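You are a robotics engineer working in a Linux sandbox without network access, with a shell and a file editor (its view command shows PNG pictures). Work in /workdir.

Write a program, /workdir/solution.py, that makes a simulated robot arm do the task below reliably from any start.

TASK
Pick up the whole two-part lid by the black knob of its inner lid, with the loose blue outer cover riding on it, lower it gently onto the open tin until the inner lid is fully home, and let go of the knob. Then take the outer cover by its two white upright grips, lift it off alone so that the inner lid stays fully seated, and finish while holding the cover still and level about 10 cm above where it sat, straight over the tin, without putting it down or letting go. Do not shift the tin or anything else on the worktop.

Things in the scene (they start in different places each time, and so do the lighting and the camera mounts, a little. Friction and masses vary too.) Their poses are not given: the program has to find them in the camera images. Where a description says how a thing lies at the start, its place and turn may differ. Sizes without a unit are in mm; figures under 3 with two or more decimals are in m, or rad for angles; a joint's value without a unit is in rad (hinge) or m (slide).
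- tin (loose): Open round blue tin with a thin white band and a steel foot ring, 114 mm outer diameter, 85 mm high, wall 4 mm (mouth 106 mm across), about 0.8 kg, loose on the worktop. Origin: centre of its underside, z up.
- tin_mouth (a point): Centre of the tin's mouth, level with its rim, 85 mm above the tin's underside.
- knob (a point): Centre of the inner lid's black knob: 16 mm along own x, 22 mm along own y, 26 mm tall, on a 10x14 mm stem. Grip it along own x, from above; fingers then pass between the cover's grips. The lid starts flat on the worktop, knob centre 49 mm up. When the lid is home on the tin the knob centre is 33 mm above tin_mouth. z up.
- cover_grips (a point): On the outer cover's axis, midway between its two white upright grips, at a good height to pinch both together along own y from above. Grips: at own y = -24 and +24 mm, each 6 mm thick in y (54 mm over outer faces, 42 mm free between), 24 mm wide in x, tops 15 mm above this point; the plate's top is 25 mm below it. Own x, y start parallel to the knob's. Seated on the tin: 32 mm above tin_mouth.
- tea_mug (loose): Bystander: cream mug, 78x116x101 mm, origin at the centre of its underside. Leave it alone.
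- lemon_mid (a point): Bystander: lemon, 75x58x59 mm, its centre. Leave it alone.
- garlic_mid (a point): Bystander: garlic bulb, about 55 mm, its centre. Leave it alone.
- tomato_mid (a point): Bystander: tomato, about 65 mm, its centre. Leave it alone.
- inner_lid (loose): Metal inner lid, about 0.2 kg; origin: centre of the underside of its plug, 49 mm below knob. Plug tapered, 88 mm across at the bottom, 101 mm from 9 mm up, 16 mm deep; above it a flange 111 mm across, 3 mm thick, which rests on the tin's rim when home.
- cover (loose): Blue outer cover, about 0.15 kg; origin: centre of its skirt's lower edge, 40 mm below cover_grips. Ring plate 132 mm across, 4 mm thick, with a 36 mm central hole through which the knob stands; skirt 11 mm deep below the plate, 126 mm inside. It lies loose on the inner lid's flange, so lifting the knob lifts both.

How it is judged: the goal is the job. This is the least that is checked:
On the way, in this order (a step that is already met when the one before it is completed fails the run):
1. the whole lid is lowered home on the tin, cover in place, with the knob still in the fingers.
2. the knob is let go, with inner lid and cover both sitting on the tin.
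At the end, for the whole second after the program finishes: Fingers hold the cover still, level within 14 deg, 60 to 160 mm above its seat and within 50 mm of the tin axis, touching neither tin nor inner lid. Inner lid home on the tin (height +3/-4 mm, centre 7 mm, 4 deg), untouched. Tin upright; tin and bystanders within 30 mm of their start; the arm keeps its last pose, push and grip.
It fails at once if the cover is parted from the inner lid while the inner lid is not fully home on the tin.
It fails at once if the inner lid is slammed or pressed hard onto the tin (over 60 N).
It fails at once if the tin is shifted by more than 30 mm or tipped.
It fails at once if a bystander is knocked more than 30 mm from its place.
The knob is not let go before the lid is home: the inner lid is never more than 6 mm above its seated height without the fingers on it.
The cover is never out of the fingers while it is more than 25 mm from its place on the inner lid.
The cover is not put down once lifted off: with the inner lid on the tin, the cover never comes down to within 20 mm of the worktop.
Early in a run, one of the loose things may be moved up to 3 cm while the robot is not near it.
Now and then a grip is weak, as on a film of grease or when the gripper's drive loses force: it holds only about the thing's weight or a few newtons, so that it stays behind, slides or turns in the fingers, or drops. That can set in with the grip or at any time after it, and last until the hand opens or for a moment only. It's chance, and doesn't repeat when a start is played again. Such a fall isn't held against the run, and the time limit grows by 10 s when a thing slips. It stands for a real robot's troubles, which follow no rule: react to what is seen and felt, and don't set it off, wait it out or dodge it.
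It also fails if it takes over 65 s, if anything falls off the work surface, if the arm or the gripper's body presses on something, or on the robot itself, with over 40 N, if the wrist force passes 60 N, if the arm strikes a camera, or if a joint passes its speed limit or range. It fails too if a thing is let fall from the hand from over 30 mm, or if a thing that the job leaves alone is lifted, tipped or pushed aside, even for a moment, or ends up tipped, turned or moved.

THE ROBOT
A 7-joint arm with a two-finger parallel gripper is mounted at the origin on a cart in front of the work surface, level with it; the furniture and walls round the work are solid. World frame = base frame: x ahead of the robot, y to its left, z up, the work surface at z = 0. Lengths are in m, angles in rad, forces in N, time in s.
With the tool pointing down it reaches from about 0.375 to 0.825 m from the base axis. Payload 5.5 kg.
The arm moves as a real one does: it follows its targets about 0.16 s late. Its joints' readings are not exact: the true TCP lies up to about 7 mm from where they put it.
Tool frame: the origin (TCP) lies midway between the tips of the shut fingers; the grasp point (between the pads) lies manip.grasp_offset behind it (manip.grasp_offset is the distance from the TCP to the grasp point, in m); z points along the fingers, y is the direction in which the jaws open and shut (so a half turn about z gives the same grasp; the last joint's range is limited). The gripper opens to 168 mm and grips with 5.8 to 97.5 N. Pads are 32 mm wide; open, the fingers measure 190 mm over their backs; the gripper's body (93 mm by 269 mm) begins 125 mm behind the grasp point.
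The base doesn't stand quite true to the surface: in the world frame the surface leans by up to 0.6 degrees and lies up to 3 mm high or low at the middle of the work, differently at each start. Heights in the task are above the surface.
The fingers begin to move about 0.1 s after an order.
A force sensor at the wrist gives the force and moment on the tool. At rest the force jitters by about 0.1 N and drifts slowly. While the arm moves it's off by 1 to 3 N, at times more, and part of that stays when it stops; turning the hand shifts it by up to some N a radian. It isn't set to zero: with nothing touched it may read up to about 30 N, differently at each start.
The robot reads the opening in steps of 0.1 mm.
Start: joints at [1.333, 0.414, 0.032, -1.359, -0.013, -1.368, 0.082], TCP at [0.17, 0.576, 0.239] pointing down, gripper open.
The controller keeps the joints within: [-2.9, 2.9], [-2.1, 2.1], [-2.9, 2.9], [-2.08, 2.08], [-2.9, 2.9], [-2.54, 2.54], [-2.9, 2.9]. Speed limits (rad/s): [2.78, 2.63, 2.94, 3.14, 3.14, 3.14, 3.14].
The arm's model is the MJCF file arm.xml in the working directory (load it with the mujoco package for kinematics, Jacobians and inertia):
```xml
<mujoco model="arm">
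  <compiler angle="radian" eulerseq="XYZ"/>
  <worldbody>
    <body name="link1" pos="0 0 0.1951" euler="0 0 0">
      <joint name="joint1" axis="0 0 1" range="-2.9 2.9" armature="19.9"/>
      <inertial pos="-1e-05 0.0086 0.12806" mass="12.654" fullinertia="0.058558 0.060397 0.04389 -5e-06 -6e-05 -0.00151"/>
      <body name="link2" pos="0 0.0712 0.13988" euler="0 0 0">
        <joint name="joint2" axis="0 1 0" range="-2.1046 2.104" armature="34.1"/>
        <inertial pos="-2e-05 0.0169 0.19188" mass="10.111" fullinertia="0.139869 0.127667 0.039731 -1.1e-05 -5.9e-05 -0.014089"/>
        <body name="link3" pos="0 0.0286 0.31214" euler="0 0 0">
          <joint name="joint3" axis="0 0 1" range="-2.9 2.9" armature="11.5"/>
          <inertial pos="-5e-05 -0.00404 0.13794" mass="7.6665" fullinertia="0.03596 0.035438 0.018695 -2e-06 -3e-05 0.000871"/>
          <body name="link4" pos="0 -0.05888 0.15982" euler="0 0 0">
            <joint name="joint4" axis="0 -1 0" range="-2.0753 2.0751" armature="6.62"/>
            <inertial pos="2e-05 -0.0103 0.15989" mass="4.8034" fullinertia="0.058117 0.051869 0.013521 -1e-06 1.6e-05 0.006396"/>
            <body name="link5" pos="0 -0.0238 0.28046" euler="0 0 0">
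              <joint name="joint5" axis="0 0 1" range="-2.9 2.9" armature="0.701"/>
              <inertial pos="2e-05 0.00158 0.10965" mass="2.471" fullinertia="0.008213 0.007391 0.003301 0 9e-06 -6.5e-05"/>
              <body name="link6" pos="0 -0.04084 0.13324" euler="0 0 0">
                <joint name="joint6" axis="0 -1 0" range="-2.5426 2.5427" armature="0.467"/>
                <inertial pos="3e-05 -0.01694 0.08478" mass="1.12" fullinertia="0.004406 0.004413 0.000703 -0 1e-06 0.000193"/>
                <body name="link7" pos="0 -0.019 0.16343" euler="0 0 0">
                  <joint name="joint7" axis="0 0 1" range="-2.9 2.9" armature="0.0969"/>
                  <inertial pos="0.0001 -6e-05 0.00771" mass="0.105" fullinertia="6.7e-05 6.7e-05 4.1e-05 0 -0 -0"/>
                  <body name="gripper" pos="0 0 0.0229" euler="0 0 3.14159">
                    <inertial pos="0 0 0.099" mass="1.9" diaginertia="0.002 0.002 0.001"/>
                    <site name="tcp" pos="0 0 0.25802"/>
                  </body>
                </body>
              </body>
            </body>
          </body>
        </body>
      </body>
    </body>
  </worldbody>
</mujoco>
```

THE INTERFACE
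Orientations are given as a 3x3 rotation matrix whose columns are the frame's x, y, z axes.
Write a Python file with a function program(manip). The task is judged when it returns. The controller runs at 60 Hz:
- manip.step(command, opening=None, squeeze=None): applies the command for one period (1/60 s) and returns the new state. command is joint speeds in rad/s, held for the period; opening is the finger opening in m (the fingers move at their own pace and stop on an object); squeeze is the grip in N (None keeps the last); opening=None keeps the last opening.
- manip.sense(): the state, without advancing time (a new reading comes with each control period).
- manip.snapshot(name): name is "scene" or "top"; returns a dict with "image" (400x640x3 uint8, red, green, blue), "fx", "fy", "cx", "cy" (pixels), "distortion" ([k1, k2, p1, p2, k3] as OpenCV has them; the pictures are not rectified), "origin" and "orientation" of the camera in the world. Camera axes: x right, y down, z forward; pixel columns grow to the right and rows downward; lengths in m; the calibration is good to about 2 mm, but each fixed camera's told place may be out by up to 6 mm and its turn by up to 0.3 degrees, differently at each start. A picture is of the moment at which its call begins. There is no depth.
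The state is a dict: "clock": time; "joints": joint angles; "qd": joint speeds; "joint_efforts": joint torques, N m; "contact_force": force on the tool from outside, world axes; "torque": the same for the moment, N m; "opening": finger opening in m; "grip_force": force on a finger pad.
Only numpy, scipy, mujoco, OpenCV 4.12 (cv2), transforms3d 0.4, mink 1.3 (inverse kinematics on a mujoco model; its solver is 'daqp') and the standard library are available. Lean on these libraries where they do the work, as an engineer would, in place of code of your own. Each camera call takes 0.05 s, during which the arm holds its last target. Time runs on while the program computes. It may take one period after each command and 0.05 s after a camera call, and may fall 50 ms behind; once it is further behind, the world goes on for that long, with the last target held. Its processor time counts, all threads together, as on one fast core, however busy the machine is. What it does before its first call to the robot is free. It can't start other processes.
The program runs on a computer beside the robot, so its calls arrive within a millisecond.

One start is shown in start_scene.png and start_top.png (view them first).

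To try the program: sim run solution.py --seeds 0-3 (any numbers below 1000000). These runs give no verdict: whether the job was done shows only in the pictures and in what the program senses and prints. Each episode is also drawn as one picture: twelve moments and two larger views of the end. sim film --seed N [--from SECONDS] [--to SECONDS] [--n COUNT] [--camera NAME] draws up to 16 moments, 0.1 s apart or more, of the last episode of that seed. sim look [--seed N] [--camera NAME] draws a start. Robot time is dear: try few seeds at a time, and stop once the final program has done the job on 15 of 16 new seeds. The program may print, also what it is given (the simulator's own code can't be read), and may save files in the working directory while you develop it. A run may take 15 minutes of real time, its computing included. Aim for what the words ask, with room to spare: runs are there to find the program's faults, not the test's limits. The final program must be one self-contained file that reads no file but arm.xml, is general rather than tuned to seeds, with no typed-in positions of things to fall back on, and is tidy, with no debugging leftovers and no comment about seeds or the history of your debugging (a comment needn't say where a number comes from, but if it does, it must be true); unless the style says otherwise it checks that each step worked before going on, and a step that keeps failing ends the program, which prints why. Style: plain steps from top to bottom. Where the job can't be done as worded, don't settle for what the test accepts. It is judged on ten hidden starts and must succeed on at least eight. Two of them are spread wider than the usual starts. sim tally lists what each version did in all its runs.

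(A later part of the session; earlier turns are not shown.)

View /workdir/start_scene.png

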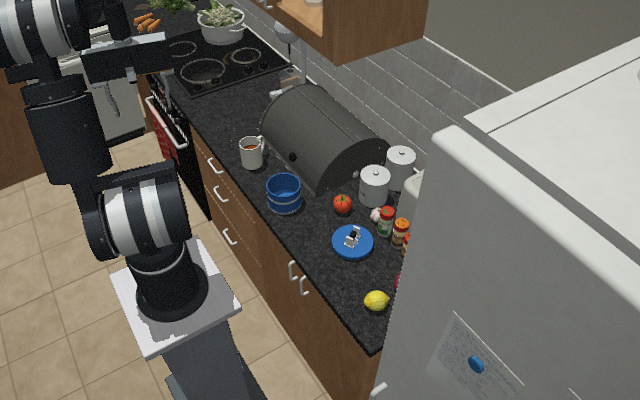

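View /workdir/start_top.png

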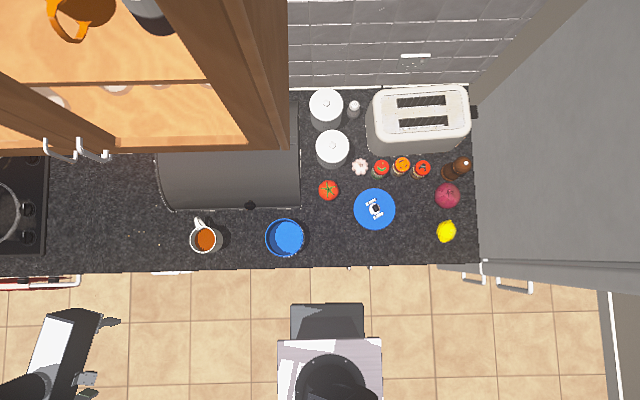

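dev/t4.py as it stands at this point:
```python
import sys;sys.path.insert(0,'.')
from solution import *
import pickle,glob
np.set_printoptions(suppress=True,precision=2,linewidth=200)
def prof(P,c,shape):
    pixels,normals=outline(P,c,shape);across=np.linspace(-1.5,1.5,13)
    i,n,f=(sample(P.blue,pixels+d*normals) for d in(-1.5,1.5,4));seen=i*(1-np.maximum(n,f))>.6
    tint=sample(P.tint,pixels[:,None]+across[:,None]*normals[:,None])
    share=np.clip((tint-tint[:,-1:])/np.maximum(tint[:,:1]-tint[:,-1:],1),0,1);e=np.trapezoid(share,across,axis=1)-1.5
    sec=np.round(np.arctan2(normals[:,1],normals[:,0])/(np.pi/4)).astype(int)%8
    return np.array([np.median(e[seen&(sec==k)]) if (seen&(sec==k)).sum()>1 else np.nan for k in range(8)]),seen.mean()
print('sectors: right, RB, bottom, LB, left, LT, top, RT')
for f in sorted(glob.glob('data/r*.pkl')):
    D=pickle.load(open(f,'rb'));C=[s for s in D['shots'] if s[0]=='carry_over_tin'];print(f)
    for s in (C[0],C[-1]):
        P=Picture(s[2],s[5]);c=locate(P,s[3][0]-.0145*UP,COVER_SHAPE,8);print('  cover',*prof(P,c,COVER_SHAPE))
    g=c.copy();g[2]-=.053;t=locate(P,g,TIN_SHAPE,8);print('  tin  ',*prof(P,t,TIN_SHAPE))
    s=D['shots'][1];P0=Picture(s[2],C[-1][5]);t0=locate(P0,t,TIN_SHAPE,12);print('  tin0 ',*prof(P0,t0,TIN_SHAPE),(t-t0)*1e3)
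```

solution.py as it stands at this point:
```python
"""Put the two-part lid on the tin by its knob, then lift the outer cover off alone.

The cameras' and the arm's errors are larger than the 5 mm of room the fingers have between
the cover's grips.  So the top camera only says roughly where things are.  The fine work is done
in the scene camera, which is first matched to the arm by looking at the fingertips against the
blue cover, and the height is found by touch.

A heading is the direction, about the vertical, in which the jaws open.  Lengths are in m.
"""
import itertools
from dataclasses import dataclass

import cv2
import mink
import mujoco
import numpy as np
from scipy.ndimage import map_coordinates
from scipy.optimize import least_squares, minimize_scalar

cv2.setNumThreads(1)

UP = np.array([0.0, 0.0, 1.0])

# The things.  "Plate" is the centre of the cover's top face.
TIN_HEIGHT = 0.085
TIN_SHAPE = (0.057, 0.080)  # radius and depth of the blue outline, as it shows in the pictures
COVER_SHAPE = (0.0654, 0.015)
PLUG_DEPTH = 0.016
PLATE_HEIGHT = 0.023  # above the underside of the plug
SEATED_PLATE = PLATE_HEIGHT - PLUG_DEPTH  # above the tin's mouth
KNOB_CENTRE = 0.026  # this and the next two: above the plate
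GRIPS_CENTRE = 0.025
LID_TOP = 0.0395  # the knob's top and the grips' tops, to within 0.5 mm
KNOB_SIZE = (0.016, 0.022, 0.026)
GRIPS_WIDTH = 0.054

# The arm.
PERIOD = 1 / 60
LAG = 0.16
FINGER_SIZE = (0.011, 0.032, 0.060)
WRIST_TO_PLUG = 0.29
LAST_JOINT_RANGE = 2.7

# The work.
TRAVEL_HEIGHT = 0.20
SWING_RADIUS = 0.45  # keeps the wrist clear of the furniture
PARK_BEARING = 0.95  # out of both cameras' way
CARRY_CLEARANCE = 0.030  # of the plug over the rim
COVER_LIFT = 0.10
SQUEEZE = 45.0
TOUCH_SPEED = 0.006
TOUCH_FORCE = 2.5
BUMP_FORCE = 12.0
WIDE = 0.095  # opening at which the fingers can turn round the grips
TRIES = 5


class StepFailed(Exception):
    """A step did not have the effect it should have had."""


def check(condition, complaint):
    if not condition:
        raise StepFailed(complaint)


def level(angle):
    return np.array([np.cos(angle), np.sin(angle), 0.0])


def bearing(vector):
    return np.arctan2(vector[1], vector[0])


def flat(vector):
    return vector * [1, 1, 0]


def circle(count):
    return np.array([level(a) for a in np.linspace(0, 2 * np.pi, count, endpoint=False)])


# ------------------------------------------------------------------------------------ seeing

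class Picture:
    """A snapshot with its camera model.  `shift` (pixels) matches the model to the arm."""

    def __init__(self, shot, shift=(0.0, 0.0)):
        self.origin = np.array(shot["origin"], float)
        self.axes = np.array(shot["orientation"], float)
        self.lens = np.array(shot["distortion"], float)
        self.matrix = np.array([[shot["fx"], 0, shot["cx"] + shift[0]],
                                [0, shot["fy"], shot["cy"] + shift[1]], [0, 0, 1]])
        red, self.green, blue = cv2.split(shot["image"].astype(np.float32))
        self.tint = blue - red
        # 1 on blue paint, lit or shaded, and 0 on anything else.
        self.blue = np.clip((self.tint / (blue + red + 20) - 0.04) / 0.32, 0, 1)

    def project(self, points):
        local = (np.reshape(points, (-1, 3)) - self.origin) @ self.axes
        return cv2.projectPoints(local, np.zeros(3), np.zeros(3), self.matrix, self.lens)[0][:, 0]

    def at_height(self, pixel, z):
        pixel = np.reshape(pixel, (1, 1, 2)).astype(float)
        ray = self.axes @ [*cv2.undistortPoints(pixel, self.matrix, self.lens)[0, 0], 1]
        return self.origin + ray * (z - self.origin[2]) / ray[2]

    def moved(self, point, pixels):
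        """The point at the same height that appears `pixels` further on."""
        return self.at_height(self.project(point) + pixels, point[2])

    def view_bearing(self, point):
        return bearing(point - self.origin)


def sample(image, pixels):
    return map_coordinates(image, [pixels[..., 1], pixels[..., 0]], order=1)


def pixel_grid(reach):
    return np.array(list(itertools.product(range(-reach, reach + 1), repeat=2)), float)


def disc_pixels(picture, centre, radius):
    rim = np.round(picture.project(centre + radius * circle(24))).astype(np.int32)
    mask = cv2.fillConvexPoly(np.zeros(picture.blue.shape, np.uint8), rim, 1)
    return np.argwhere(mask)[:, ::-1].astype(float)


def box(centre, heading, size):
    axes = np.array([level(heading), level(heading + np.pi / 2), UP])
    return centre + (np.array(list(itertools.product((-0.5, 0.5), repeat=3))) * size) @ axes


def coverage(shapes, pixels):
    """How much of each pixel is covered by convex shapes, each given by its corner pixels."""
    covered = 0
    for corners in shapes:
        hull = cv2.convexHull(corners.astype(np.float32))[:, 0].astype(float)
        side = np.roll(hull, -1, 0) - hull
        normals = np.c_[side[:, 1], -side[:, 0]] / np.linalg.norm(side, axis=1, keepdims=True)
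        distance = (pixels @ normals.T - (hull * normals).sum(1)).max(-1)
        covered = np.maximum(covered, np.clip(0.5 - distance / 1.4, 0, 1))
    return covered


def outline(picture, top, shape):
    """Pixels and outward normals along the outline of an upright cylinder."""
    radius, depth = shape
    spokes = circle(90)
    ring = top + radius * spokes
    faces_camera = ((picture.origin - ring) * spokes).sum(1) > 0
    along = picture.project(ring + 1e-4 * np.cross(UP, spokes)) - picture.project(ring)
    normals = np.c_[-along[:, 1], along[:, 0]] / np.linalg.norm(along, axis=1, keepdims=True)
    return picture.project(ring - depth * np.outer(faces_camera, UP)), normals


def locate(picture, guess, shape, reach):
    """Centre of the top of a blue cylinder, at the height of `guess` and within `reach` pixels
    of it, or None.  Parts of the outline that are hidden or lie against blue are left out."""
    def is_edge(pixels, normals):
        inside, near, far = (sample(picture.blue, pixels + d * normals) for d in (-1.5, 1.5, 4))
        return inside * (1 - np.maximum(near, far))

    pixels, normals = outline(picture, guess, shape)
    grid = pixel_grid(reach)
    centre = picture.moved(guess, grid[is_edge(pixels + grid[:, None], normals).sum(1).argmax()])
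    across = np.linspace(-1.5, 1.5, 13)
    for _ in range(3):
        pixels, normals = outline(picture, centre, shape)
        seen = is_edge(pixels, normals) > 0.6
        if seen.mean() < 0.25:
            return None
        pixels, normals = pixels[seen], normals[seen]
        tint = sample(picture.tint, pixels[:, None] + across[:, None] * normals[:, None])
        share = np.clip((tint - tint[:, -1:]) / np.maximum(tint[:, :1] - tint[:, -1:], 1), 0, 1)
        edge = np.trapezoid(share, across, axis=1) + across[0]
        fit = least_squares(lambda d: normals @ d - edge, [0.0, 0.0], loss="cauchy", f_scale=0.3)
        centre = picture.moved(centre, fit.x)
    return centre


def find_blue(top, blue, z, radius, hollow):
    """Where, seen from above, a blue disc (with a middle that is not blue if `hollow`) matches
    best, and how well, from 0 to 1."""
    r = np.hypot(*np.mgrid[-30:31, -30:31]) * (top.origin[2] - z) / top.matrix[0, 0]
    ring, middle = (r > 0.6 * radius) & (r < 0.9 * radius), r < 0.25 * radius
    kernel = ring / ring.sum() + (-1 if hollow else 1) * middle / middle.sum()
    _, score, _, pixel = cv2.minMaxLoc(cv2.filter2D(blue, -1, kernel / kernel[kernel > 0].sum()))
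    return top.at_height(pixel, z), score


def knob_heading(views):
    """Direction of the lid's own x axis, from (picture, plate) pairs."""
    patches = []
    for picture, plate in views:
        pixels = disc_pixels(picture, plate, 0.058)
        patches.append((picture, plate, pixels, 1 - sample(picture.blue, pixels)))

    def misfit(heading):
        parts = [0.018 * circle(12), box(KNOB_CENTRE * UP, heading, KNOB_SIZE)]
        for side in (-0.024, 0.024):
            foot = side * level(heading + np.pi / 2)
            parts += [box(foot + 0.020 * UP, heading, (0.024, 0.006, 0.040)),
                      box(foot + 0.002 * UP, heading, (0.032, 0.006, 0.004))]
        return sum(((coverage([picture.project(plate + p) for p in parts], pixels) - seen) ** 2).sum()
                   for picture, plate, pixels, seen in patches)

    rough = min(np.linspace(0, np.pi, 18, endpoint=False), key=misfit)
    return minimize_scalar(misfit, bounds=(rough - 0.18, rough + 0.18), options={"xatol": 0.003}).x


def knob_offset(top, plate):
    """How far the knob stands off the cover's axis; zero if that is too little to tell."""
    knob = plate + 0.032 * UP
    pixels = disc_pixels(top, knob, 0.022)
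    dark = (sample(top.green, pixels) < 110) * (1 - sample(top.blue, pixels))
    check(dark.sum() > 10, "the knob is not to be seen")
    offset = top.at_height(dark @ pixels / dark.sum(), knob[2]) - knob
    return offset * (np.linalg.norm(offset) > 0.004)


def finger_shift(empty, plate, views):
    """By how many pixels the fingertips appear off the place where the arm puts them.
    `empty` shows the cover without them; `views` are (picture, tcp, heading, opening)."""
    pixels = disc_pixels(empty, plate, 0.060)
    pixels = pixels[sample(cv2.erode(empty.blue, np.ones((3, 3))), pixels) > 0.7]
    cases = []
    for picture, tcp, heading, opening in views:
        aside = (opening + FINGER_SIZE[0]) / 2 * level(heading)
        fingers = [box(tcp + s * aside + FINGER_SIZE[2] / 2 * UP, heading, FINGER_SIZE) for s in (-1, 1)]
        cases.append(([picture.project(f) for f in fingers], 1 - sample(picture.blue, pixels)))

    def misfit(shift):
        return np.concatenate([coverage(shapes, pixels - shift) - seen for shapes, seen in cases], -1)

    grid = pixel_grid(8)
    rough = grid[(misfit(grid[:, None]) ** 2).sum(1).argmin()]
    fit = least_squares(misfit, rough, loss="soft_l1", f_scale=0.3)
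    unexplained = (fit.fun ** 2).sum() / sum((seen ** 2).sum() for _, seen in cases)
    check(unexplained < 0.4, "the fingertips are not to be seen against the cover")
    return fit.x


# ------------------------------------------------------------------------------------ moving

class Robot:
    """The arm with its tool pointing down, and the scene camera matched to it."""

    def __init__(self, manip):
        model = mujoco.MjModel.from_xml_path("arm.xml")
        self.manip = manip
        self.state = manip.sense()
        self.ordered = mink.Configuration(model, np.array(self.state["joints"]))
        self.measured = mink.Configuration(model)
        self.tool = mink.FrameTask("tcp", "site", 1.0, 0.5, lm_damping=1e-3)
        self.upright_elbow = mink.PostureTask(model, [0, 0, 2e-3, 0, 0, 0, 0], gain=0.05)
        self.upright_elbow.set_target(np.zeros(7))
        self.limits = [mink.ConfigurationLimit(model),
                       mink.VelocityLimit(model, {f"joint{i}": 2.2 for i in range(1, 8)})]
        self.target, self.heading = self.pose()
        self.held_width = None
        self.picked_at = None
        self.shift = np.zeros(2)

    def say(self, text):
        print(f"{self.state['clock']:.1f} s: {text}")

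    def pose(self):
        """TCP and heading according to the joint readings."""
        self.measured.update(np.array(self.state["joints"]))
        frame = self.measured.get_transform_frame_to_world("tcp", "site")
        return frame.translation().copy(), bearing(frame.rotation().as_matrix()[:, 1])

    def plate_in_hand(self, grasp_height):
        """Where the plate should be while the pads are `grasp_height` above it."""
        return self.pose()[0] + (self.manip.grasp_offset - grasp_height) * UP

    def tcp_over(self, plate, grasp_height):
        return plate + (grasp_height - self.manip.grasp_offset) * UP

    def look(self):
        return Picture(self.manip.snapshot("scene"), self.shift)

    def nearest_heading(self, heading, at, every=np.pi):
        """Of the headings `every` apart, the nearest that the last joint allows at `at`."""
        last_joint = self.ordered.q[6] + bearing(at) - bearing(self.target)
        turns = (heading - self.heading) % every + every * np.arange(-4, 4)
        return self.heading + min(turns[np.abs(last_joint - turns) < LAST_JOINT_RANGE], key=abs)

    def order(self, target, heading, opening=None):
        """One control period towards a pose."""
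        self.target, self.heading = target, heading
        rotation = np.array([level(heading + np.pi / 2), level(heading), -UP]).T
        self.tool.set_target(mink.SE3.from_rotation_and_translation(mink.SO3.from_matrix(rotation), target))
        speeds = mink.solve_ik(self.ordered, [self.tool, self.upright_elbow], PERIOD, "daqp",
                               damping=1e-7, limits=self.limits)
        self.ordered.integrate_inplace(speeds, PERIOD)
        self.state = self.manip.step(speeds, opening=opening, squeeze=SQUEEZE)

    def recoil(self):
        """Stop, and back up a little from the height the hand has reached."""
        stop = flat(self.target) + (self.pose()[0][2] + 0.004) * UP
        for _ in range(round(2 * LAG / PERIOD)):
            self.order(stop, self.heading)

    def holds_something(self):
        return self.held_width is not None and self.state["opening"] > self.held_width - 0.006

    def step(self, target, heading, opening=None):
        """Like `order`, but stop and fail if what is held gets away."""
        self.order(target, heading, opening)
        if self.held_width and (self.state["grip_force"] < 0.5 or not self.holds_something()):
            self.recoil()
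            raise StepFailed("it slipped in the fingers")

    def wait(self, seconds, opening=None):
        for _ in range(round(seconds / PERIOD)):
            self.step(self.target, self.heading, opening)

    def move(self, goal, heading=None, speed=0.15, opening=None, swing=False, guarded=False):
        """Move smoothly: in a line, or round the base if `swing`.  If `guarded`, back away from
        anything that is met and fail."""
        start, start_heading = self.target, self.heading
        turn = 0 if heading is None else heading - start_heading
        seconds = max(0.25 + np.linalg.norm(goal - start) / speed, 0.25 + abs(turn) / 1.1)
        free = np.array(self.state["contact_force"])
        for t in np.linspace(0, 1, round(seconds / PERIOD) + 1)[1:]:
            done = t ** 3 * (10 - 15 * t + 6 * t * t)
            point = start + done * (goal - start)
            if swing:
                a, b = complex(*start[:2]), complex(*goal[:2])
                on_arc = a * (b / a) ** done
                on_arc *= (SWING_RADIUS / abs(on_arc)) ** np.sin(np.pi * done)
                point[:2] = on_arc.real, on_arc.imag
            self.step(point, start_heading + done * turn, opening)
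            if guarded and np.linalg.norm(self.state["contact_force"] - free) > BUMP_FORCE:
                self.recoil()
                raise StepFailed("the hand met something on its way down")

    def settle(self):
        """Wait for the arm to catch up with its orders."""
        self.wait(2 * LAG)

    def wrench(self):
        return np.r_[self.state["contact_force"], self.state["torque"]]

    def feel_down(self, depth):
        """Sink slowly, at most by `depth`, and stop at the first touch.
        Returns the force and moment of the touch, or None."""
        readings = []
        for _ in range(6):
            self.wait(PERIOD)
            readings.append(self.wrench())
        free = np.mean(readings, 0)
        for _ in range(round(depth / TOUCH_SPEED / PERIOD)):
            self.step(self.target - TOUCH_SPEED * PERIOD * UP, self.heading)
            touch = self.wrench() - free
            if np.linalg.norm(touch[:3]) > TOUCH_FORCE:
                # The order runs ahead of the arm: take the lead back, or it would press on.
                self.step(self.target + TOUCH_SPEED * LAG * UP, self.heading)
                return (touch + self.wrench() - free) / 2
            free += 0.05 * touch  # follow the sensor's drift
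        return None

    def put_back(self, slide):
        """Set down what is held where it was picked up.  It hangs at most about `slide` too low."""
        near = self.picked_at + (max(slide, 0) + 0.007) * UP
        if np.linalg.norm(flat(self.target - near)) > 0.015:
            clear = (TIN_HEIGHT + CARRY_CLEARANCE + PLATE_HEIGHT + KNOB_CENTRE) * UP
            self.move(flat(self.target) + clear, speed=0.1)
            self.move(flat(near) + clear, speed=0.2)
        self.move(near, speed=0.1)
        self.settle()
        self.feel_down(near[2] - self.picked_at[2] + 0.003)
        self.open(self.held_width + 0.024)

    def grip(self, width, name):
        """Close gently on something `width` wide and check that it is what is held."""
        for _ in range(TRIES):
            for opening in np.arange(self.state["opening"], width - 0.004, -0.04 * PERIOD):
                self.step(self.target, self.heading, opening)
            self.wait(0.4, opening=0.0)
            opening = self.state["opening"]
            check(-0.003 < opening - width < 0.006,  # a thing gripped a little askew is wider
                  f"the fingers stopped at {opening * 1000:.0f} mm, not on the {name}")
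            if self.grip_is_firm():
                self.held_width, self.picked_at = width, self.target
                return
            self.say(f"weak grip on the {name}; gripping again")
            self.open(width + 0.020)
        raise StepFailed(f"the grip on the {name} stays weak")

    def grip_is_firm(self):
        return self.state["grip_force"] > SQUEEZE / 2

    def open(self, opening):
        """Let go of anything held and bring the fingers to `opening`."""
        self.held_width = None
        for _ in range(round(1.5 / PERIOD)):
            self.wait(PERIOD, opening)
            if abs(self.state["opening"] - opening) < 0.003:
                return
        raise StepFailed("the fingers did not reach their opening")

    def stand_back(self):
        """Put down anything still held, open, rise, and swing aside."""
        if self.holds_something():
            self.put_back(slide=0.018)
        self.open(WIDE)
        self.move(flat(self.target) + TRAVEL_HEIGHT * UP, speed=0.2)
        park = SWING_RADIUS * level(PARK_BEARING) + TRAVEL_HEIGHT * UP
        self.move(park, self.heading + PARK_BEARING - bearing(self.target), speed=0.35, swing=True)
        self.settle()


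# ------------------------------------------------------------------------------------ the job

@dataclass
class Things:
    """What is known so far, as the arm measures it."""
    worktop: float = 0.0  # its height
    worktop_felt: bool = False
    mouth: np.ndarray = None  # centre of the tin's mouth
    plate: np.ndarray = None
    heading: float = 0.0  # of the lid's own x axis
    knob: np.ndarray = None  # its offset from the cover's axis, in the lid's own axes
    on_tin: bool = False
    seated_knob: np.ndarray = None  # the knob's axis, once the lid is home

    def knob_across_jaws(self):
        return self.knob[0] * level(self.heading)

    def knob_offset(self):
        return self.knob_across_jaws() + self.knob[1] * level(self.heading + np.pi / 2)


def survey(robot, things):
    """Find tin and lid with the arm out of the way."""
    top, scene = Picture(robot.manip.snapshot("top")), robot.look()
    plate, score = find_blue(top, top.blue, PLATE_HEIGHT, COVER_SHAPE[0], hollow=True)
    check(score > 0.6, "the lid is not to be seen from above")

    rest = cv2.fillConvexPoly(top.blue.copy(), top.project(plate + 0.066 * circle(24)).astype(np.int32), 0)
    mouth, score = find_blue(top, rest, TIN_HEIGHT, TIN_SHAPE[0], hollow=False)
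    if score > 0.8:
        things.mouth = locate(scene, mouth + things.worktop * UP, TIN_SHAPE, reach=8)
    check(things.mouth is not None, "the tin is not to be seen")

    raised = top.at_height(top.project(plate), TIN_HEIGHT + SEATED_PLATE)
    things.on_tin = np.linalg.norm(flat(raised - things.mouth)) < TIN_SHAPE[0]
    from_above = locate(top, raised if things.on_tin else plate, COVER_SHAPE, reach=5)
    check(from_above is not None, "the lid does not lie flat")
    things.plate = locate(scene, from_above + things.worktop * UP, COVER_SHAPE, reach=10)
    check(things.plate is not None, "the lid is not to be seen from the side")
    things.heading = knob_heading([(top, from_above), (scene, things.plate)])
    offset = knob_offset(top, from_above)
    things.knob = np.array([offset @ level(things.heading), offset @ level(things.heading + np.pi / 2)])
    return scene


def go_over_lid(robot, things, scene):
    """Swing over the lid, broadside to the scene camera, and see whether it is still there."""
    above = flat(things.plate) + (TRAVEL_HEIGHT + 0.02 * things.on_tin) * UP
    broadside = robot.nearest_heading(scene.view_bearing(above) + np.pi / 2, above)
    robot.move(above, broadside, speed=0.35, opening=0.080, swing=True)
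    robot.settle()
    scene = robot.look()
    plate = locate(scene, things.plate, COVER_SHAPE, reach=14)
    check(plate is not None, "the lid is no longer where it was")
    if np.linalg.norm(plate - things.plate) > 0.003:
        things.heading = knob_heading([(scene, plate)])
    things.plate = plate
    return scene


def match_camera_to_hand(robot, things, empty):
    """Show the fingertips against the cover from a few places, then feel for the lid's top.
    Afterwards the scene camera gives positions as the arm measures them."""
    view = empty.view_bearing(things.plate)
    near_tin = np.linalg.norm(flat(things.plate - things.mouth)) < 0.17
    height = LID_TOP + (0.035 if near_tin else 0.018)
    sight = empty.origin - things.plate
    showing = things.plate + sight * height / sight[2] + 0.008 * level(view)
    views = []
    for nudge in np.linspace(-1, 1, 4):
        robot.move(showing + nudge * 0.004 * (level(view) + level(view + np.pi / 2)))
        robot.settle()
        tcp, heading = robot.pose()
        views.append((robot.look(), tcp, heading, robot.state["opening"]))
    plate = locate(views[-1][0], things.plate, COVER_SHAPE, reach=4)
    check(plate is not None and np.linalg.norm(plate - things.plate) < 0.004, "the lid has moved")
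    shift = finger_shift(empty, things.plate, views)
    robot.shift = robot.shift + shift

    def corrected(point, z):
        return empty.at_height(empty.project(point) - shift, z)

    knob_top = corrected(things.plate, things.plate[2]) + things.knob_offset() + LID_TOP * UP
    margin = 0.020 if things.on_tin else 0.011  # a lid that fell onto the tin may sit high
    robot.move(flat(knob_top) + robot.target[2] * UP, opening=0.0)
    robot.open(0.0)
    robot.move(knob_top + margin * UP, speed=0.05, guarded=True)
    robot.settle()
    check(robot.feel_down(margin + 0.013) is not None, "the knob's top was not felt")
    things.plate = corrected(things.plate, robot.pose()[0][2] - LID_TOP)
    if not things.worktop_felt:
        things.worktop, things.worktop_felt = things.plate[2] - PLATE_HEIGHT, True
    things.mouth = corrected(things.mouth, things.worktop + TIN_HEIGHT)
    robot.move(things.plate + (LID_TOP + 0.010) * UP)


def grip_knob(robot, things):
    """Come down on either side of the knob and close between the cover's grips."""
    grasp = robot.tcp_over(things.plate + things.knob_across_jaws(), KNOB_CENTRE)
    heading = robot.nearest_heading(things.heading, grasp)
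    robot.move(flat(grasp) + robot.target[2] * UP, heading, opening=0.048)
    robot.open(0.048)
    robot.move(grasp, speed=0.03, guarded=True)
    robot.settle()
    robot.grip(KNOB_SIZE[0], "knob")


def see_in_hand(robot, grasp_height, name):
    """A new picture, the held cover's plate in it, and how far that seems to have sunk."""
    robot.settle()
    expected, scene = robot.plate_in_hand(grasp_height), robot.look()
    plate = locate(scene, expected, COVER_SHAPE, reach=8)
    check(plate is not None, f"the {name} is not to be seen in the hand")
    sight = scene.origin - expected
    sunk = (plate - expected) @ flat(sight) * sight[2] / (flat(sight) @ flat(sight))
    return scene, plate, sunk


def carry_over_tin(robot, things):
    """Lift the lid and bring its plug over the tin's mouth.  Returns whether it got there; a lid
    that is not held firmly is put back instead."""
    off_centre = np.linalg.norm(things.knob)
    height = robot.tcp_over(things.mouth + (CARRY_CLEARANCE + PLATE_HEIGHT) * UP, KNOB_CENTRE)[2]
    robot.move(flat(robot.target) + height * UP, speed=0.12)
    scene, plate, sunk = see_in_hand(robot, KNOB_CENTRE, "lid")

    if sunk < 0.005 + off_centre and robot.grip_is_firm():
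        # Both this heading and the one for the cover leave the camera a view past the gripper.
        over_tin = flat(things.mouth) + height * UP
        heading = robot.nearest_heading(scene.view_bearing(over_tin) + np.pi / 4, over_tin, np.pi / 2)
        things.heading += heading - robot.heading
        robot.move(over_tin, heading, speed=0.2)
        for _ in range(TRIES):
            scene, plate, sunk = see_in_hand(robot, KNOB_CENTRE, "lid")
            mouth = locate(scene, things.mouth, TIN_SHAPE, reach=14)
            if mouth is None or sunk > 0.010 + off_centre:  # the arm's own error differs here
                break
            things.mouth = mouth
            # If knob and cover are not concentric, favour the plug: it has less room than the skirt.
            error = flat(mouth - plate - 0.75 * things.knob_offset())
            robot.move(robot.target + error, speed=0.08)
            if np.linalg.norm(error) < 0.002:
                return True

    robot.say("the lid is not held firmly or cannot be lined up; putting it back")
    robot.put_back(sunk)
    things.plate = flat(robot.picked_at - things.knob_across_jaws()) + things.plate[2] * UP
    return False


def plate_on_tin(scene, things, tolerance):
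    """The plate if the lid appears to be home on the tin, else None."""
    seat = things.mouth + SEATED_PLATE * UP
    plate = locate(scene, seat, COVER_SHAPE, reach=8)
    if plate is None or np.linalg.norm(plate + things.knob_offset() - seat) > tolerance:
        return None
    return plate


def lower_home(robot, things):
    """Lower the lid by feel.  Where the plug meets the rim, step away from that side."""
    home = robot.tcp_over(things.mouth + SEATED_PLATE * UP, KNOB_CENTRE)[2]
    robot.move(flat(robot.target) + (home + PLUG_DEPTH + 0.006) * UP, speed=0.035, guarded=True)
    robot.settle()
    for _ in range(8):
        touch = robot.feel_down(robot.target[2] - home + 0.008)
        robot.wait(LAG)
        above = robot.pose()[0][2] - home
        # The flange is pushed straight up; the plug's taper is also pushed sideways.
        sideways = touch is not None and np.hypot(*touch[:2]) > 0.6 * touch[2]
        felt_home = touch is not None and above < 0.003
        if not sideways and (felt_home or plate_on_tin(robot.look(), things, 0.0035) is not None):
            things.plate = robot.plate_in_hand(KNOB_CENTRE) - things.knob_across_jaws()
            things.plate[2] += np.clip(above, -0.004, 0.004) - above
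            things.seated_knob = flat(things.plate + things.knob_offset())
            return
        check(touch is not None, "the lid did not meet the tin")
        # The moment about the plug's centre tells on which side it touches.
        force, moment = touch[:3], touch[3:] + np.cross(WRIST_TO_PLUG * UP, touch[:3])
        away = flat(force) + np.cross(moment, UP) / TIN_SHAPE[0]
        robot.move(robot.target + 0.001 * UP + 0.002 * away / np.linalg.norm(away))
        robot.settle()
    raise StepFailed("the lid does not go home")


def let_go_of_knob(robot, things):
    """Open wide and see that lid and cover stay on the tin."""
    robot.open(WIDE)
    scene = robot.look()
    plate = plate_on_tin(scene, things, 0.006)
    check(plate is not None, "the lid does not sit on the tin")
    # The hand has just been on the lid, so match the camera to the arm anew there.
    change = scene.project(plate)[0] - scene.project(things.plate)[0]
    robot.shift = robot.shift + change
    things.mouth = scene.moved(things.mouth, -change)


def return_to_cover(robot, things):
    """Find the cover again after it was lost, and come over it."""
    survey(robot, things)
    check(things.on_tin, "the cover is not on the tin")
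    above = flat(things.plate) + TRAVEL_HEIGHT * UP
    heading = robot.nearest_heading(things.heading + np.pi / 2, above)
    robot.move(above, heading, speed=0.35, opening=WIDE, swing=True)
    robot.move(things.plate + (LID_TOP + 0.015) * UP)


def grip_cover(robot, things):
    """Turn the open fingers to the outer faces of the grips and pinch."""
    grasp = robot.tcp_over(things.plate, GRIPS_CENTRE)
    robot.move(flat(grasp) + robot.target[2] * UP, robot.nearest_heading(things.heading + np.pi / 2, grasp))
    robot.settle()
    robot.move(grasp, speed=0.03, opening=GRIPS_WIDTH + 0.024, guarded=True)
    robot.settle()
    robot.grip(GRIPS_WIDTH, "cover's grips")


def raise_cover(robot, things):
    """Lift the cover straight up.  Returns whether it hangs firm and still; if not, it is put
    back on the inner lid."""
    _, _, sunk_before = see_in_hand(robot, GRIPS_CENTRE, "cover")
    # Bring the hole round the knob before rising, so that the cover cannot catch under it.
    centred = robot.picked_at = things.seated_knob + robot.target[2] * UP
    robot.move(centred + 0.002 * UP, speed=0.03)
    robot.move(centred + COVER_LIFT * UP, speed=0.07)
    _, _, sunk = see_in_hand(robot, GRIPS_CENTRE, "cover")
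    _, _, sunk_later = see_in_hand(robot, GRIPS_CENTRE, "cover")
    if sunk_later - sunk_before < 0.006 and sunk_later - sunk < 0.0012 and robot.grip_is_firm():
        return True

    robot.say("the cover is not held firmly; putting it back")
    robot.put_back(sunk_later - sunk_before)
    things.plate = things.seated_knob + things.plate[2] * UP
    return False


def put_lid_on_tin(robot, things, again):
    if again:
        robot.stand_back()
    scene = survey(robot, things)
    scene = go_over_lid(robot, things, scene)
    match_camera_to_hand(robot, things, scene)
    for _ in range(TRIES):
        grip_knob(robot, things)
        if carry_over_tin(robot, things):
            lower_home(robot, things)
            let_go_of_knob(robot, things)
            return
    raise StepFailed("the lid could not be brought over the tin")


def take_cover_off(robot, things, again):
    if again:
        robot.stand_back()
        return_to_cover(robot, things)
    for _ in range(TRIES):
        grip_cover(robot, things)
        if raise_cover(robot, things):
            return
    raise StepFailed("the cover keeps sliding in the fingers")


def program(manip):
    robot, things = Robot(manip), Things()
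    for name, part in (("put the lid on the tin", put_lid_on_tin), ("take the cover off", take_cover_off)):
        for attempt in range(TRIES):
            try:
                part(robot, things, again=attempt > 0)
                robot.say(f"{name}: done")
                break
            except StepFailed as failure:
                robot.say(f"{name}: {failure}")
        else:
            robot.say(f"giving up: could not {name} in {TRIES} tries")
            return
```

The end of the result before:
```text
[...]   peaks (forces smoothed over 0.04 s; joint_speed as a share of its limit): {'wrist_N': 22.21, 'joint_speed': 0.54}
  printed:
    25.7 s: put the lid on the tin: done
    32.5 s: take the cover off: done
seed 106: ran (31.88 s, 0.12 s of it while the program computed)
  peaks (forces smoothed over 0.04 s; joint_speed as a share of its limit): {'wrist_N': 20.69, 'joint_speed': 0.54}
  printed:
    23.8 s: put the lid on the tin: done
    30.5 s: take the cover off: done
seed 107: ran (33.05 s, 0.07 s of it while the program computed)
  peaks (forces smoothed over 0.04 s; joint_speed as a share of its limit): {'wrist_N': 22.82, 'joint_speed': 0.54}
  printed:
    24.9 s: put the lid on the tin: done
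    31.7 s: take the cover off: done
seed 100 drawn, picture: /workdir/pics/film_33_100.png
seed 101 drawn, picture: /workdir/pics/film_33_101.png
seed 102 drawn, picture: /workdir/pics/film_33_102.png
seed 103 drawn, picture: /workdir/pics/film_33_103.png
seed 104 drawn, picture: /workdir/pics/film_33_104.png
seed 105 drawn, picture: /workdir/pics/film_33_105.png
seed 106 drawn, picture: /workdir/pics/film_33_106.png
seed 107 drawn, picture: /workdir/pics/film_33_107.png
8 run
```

```bash
cd /workdir; python - <<'E'
s=open('solution.py').read()
def R(a,b):
    global s
    assert s.count(a)==1,a
    s=s.replace(a,b)
R('''    _, _, sunk_later = see_in_hand(robot, GRIPS_CENTRE, "cover")
''','''    scene, _, sunk_later = see_in_hand(robot, GRIPS_CENTRE, "cover")
    check(mouth_is_closed(scene, things.mouth), "the inner lid did not stay on the tin")
''')
R('''def finger_shift(''','''def mouth_is_closed(scene, mouth):
    """Whether the near side of the tin's mouth shows the metal lid, not the blue inside."""
    near_side = mouth - 0.025 * level(scene.view_bearing(mouth))
    return sample(scene.blue, disc_pixels(scene, near_side, 0.015)).mean() < 0.5


def finger_shift(''')
R('''    if score > 0.8:
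        things.mouth = locate(scene, mouth + things.worktop * UP, TIN_SHAPE, reach=8)
''','''    mouth = locate(scene, mouth + things.worktop * UP, TIN_SHAPE, reach=8) if score > 0.8 else None
    if mouth is not None:  # under the lid it is hidden, and its last known place holds
        things.mouth = mouth
''')
open('solution.py','w').write(s)
E
cat > dev/t6.py <<'E'
import sys;sys.path.insert(0,'.')
from solution import *
import pickle,glob
for f in sorted(glob.glob('data/r*.pkl')):
    D=pickle.load(open(f,'rb'));s=D['shots'][-1]
    if s[3][0][2]<.19 or s[4]>.06:continue
    m=s[3][0]-.1205*UP;P=Picture(s[2],s[5]);P0=Picture(D['shots'][1][2],s[5])
    print(f,mouth_is_closed(P,m),sample(P.blue,disc_pixels(P,m-.025*level(P.view_bearing(m)),.015)).mean().round(2),'open tin:',mouth_is_closed(P0,m))
E
python dev/t6.py && sim run solution.py --seeds 200-207
```

```text
data/r000_252.pkl True 0.0 open tin: False
data/r001_253.pkl True 0.0 open tin: False
data/r002_353.pkl True 0.0 open tin: False
data/r003_357.pkl True 0.0 open tin: False
data/r004_351.pkl True 0.0 open tin: False
data/r005_356.pkl True 0.0 open tin: False
data/r006_388.pkl True 0.0 open tin: False
data/r007_396.pkl True 0.0 open tin: False
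data/r008_502.pkl True 0.09 open tin: True
data/r009_521.pkl True 0.0 open tin: False
data/r010_605.pkl True 0.0 open tin: False
seed 200: ran (31.91 s, 0.14 s of it while the program computed)
  peaks (forces smoothed over 0.04 s; joint_speed as a share of its limit): {'wrist_N': 17.82, 'joint_speed': 0.54}
  printed:
    23.8 s: put the lid on the tin: done
    30.6 s: take the cover off: done
seed 201: ran (35.18 s, 0.1 s of it while the program computed)
  peaks (forces smoothed over 0.04 s; joint_speed as a share of its limit): {'wrist_N': 17.55, 'joint_speed': 0.54}
  printed:
    27.0 s: put the lid on the tin: done
    33.8 s: take the cover off: done
seed 202: ran (33.48 s, 0.05 s of it while the program computed)
  peaks (forces smoothed over 0.04 s; joint_speed as a share of its limit): {'wrist_N': 23.03, 'joint_speed': 0.54}
  printed:
    25.4 s: put the lid on the tin: done
    32.1 s: take the cover off: done
seed 203: ran (34.62 s, 0.08 s of it while the program computed)
  peaks (forces smoothed over 0.04 s; joint_speed as a share of its limit): {'wrist_N': 22.38, 'joint_speed': 0.54}
  printed:
    13.9 s: weak grip on the knob; gripping again
    26.5 s: put the lid on the tin: done
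    33.3 s: take the cover off: done
seed 204: ran (32.6 s, 0.05 s of it while the program computed)
  peaks (forces smoothed over 0.04 s; joint_speed as a share of its limit): {'wrist_N': 6.81, 'joint_speed': 0.54}
  printed:
    24.5 s: put the lid on the tin: done
    31.2 s: take the cover off: done
seed 205: ran (33.47 s, 0.11 s of it while the program computed)
  peaks (forces smoothed over 0.04 s; joint_speed as a share of its limit): {'wrist_N': 19.78, 'joint_speed': 0.54}
  printed:
    25.4 s: put the lid on the tin: done
    32.1 s: take the cover off: done
seed 206: ran (34.22 s, 0.12 s of it while the program computed)
  peaks (forces smoothed over 0.04 s; joint_speed as a share of its limit): {'wrist_N': 18.24, 'joint_speed': 0.54}
  printed:
    26.1 s: put the lid on the tin: done
    32.9 s: take the cover off: done
seed 207: ran (31.82 s, 0.06 s of it while the program computed)
  peaks (forces smoothed over 0.04 s; joint_speed as a share of its limit): {'wrist_N': 21.06, 'joint_speed': 0.54}
  printed:
    23.7 s: put the lid on the tin: done
    30.5 s: take the cover off: done
seed 200 drawn, picture: /workdir/pics/film_41_200.png
seed 201 drawn, picture: /workdir/pics/film_41_201.png
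seed 202 drawn, picture: /workdir/pics/film_41_202.png
seed 203 drawn, picture: /workdir/pics/film_41_203.png
seed 204 drawn, picture: /workdir/pics/film_41_204.png
seed 205 drawn, picture: /workdir/pics/film_41_205.png
seed 206 drawn, picture: /workdir/pics/film_41_206.png
seed 207 drawn, picture: /workdir/pics/film_41_207.png
8 run
```

```bash
cd /workdir; sim run solution.py --seeds 208-215 | grep -v drawn; python - <<'E'
import cv2,glob,numpy as np
T=[]
for s in range(200,216):
    im=cv2.imread(sorted(glob.glob(f'pics/film_*_{s}.png'))[-1]);c=cv2.resize(im[775:1045,770:1010],None,fx=1.9,fy=1.9,interpolation=cv2.INTER_CUBIC)
    c=(255*(c/255.)**.75).astype(np.uint8);cv2.putText(c,str(s),(5,22),0,.8,(0,255,255),2);T.append(c)
for k in(0,1):cv2.imwrite(f'dev/end{k}.png',np.vstack([np.hstack(T[8*k+i:8*k+i+4]) for i in(0,4)]))
E
```

View /workdir/dev/end0.png

View /workdir/dev/end1.png

```text
seed 208: ran (33.3 s, 0.08 s of it while the program computed)
  peaks (forces smoothed over 0.04 s; joint_speed as a share of its limit): {'wrist_N': 24.57, 'joint_speed': 0.54}
  printed:
    25.2 s: put the lid on the tin: done
    31.9 s: take the cover off: done
seed 209: ran (30.48 s, 0.07 s of it while the program computed)
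  peaks (forces smoothed over 0.04 s; joint_speed as a share of its limit): {'wrist_N': 25.42, 'joint_speed': 0.54}
  printed:
    22.4 s: put the lid on the tin: done
    29.1 s: take the cover off: done
seed 210: ran (31.22 s, 0.06 s of it while the program computed)
  peaks (forces smoothed over 0.04 s; joint_speed as a share of its limit): {'wrist_N': 25.75, 'joint_speed': 0.54}
  printed:
    23.1 s: put the lid on the tin: done
    29.9 s: take the cover off: done
seed 211: ran (31.36 s, 0.11 s of it while the program computed)
  peaks (forces smoothed over 0.04 s; joint_speed as a share of its limit): {'wrist_N': 20.91, 'joint_speed': 0.54}
  printed:
    23.3 s: put the lid on the tin: done
    30.0 s: take the cover off: done
seed 212: ran (33.27 s)
  peaks (forces smoothed over 0.04 s; joint_speed as a share of its limit): {'wrist_N': 19.17, 'joint_speed': 0.54}
  printed:
    25.2 s: put the lid on the tin: done
    31.9 s: take the cover off: done
seed 213: ran (32.3 s)
  peaks (forces smoothed over 0.04 s; joint_speed as a share of its limit): {'wrist_N': 22.92, 'joint_speed': 0.54}
  printed:
    24.2 s: put the lid on the tin: done
    30.9 s: take the cover off: done
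seed 214: ran (33.87 s, 0.09 s of it while the program computed)
  peaks (forces smoothed over 0.04 s; joint_speed as a share of its limit): {'wrist_N': 20.6, 'joint_speed': 0.54}
  printed:
    25.8 s: put the lid on the tin: done
    32.5 s: take the cover off: done
seed 215: ran (33.48 s, 0.13 s of it while the program computed)
  peaks (forces smoothed over 0.04 s; joint_speed as a share of its limit): {'wrist_N': 19.66, 'joint_speed': 0.54}
  printed:
    25.4 s: put the lid on the tin: done
    32.1 s: take the cover off: done
8 run
```

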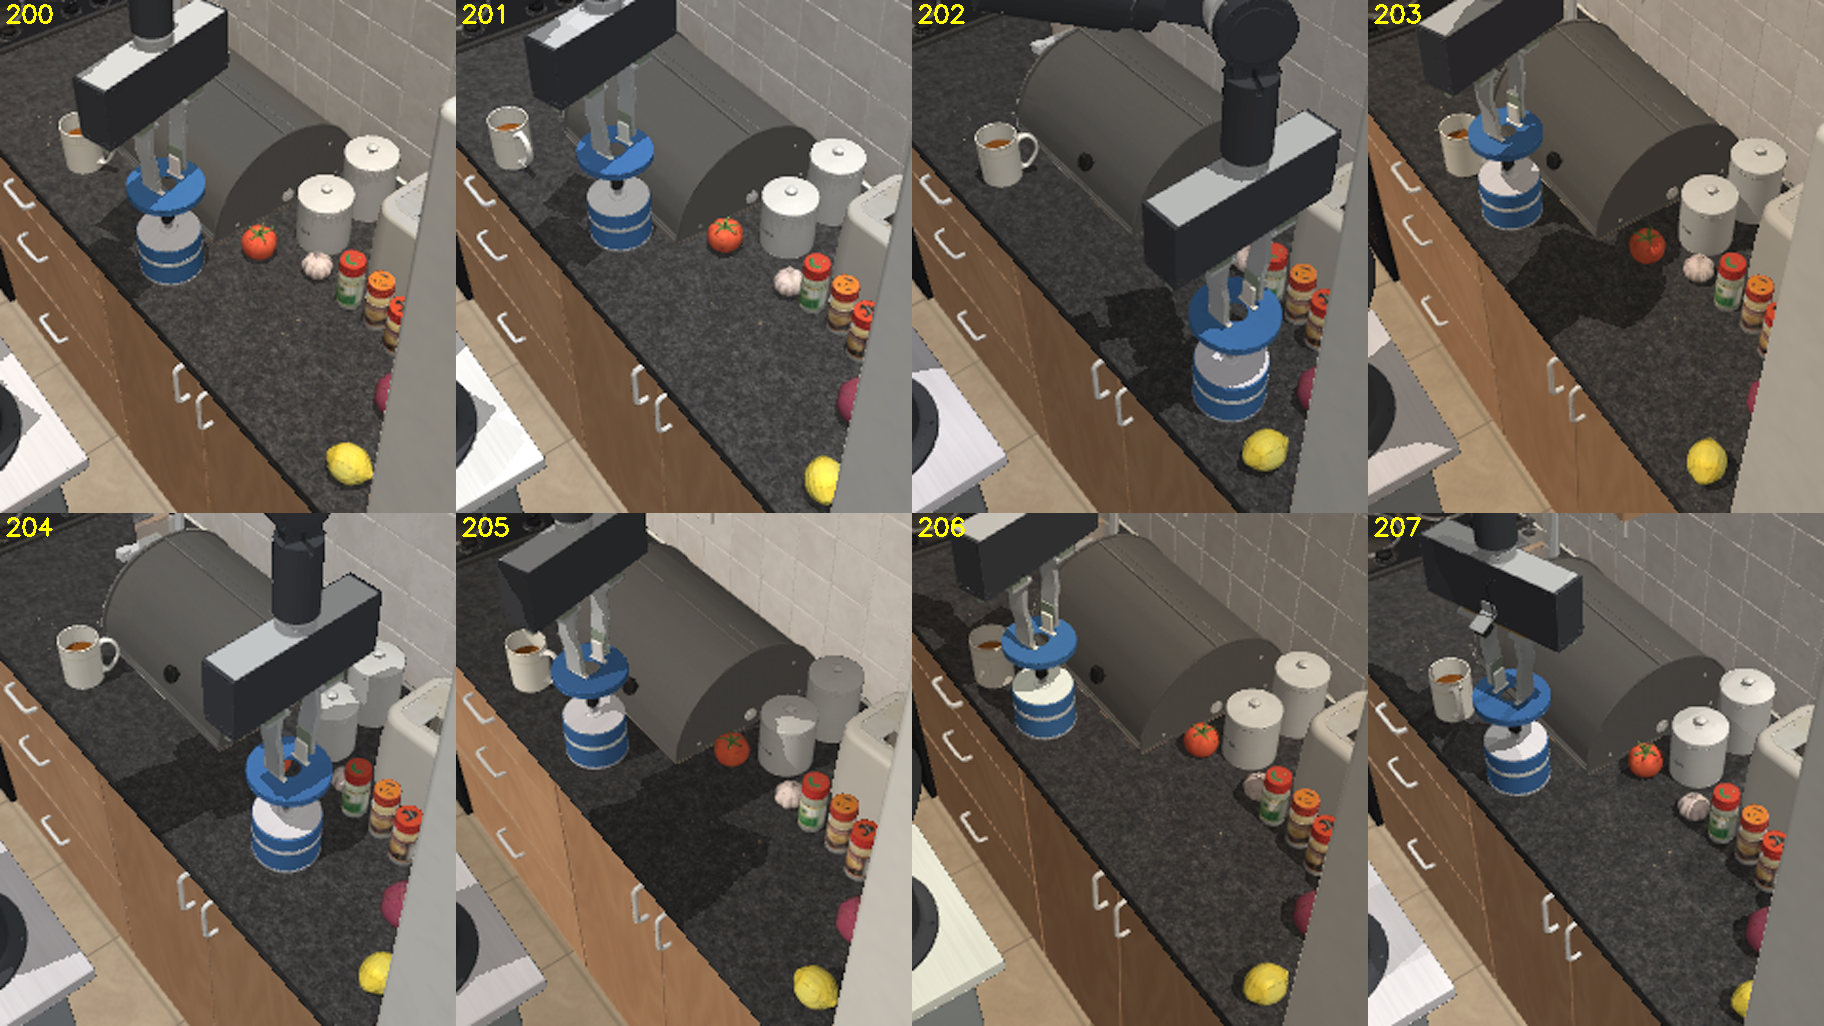

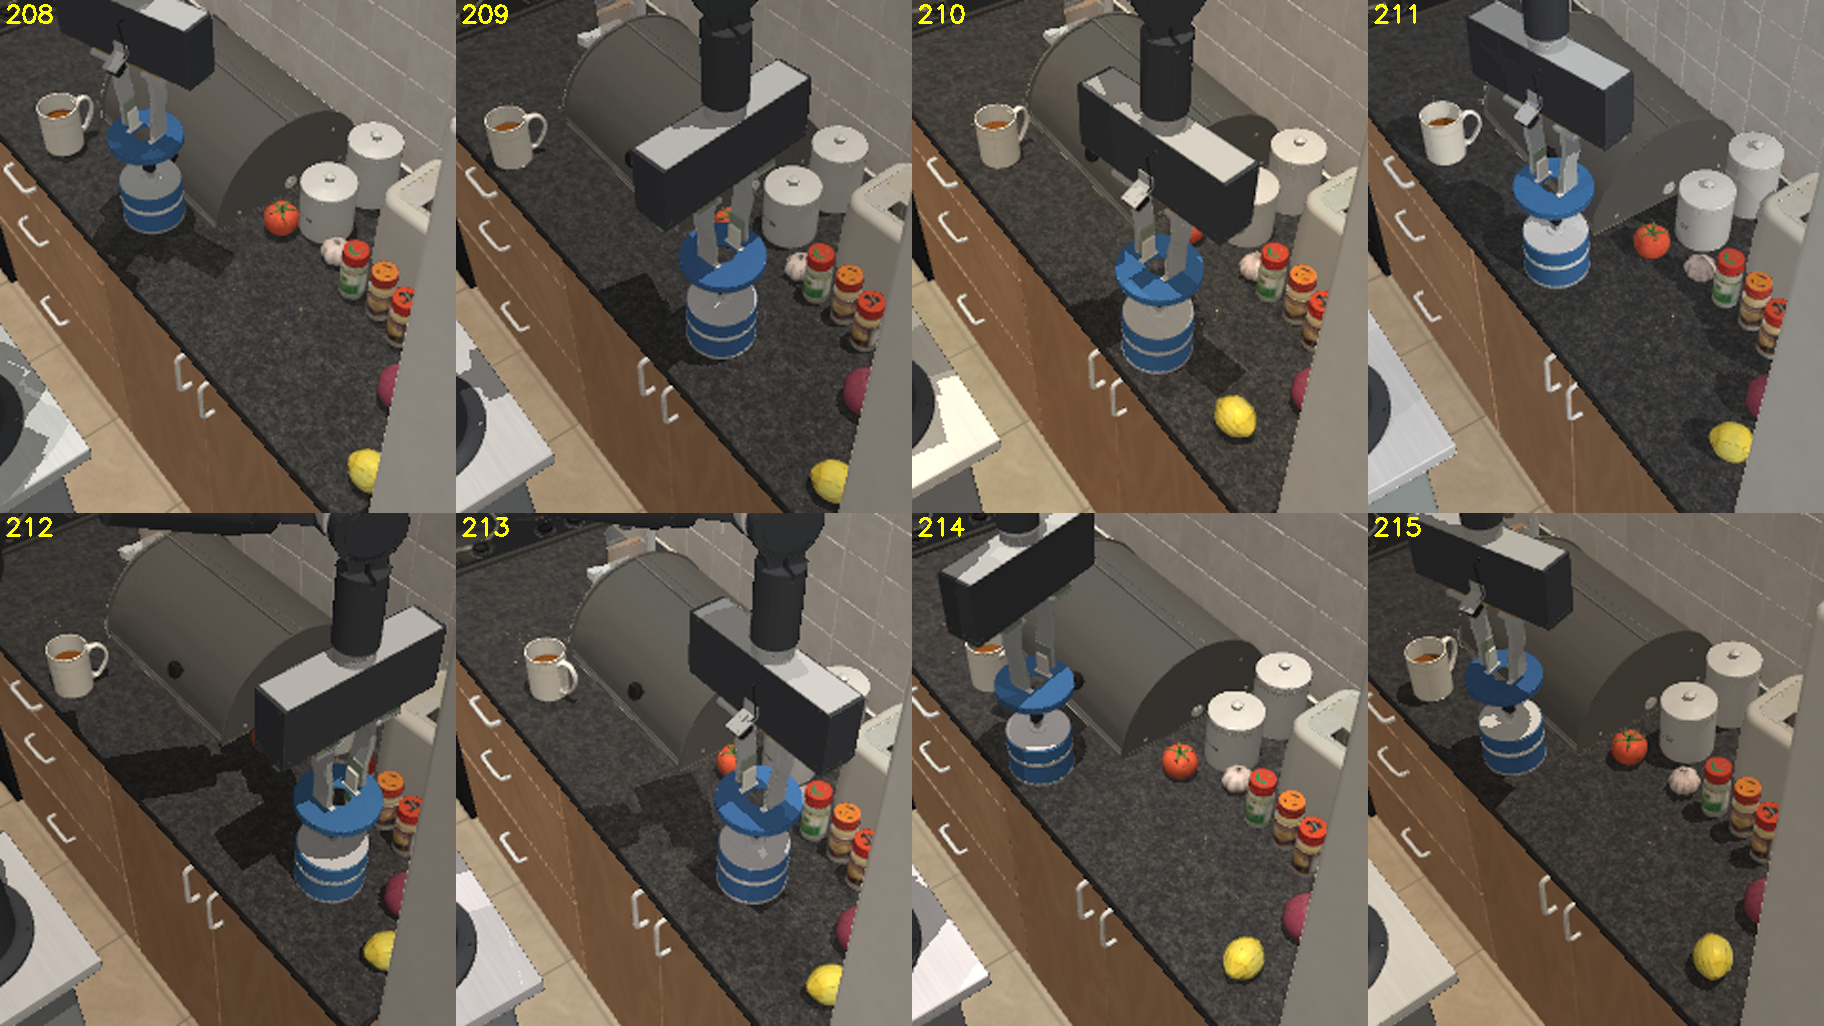

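```bash
cd /workdir; cp dev/wrap.py dev/weak.py; cat >> dev/weak.py <<'E'
EV=[('carry_over_tin',.5),('raise_cover',1.5)]
def hook(o,q):
    r=ST['robot']
    if ST.get('weak') and not r.held_width: ST['weak']=False
    if EV and ST['phase']==EV[0][0] and r.state['clock']-ST['t0']>EV[0][1] and r.held_width: print('INJECT',EV.pop(0));ST['weak']=True
    return o,(8.0 if ST.get('weak') else q)
ST['hook']=hook
E
sim run dev/weak.py --seeds 10; cat > dev/t7.py <<'E'
import sys;sys.path.insert(0,'.')
from solution import *
import pickle,glob,types
for f in sorted(glob.glob('data/r*.pkl')):
    D=pickle.load(open(f,'rb'));S=D['shots']
    r=types.SimpleNamespace(manip=types.SimpleNamespace(snapshot=lambda n:S[0][2]),look=lambda:Picture(S[1][2]));t=Things();survey(r,t)
    e=locate(Picture(S[-1][2]),t.mouth,TIN_SHAPE,12);print(f,None if e is None else round(np.linalg.norm(e-t.mouth)*1e3,1))
E
python dev/t7.py; sim tally | tail -30; rm -rf __pycache__
```

```text
seed 10: ran (49.67 s, 0.08 s of it while the program computed)
  peaks (forces smoothed over 0.04 s; joint_speed as a share of its limit): {'wrist_N': 20.17, 'joint_speed': 0.54}
  printed:
     0.0 survey plate [ 510.2 -233.9   23. ] mouth [466.9 146.1  85. ] hd 93 k [0. 0.] sh [0. 0.]
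       9.7 feel 8.6/24 z 65.4 (array([-0.9,  1.5, 11.6]), array([34.8, 29.5, -0.3]))
     10.0 match_camera_to_hand plate [ 511.2 -238.9   25.9] mouth [468.3 139.9  87.9] hd 93 k [0. 0.] sh [-1.3 -0.3]
    INJECT ('carry_over_tin', 0.5)
       15.5 lid in hand: jaw -0.0 across -1.2 sunk 1.1 open 16.0 F 8
    15.5 s: the lid is not held firmly or cannot be lined up; putting it back
       18.9 feel 8.1/11 z 40.7 (array([-0.4, -1.3,  5.3]), array([-21.9,  15.7,   1.8]))
       22.8 lid in hand: jaw -0.1 across -0.8 sunk 0.7 open 15.7 F 45
       25.3 lid in hand: jaw 2.4 across 2.3 sunk 0.0 open 15.7 F 45
         loc carry_over_tin 0.057 [-0.  -0.4]
       26.0 lid in hand: jaw 2.4 across 2.3 sunk 0.1 open 15.7 F 45
         loc carry_over_tin 0.057 [ 0.  -0.1]
       30.0 feel 12.8/30 z 118.9 (array([-1. , -1.3,  2.4]), array([-38.9,  24.1,  -0.7]))
       32.4 feel 8.2/18 z 111.7 (array([-0.1, -1.2,  4.4]), array([-10.3,   5.9,   0.5]))
         loc let_go_of_knob 0.0654 [0.1 0.9]
    33.1 s: put the lid on the tin: done
       37.1 cover in hand: jaw -0.8 across 0.7 sunk -0.1 open 53.8 F 45
    INJECT ('raise_cover', 1.5)
       39.5 cover in hand: jaw -1.1 across 0.7 sunk -0.2 open 54.0 F 8
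       39.8 cover in hand: jaw -1.1 across 0.7 sunk -0.3 open 54.0 F 8
    39.8 s: the cover is not held firmly; putting it back
       42.8 feel 6.9/10 z 111.1 (array([-1.1,  0.2, 12.5]), array([ 5.7, 44.5,  0.1]))
       45.6 cover in hand: jaw -0.9 across 0.8 sunk -0.0 open 53.8 F 45
       48.0 cover in hand: jaw -1.3 across 0.9 sunk -0.3 open 53.8 F 45
       48.3 cover in hand: jaw -1.3 across 0.9 sunk -0.2 open 53.8 F 45
    48.3 s: take the cover off: done
    data/r012_135.pkl
seed 10 drawn, picture: /workdir/pics/film_50_10.png
1 run
data/r000_252.pkl 0.5
data/r001_253.pkl 0.9
data/r002_353.pkl 1.3
data/r003_357.pkl 0.3
data/r004_351.pkl 0.8
data/r005_356.pkl 0.6
data/r006_388.pkl 0.2
data/r007_396.pkl 0.4
data/r008_502.pkl 0.1
data/r009_521.pkl 26.9
data/r010_605.pkl 0.7
data/r011_625.pkl 0.6
data/r012_135.pkl 0.9
version 1, dev/probe.py: 12 runs, on seeds 0-11; peak wrist force 0 N, highest fall 0 mm, largest shift of a thing to be left alone 0 mm
version 2, dev/probe2.py: 1 runs, on seeds 0; peak wrist force 46 N, highest fall 0 mm, largest shift of a thing to be left alone 0 mm
version 3, dev/wrap.py: 8 runs, on seeds 0-1,4-9; peak wrist force 24 N, highest fall 1 mm, largest shift of a thing to be left alone 1 mm
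version 4, dev/dropA.py: 2 runs, on seeds 2; peak wrist force 21 N, highest fall 89 mm, largest shift of a thing to be left alone 1 mm
version 5, dev/dropB.py: 2 runs, on seeds 3; peak wrist force 41 N, highest fall 26 mm, largest shift of a thing to be left alone 27 mm
version 6, solution.py: 8 runs, on seeds 100-107; peak wrist force 23 N, highest fall 0 mm, largest shift of a thing to be left alone 1 mm
version 7, solution.py as it stands: 16 runs, on seeds 200-215; peak wrist force 26 N, highest fall 1 mm, largest shift of a thing to be left alone 1 mm
version 8, dev/weak.py: 1 runs, on seeds 10; peak wrist force 20 N, highest fall 1 mm, largest shift of a thing to be left alone 0 mm
```

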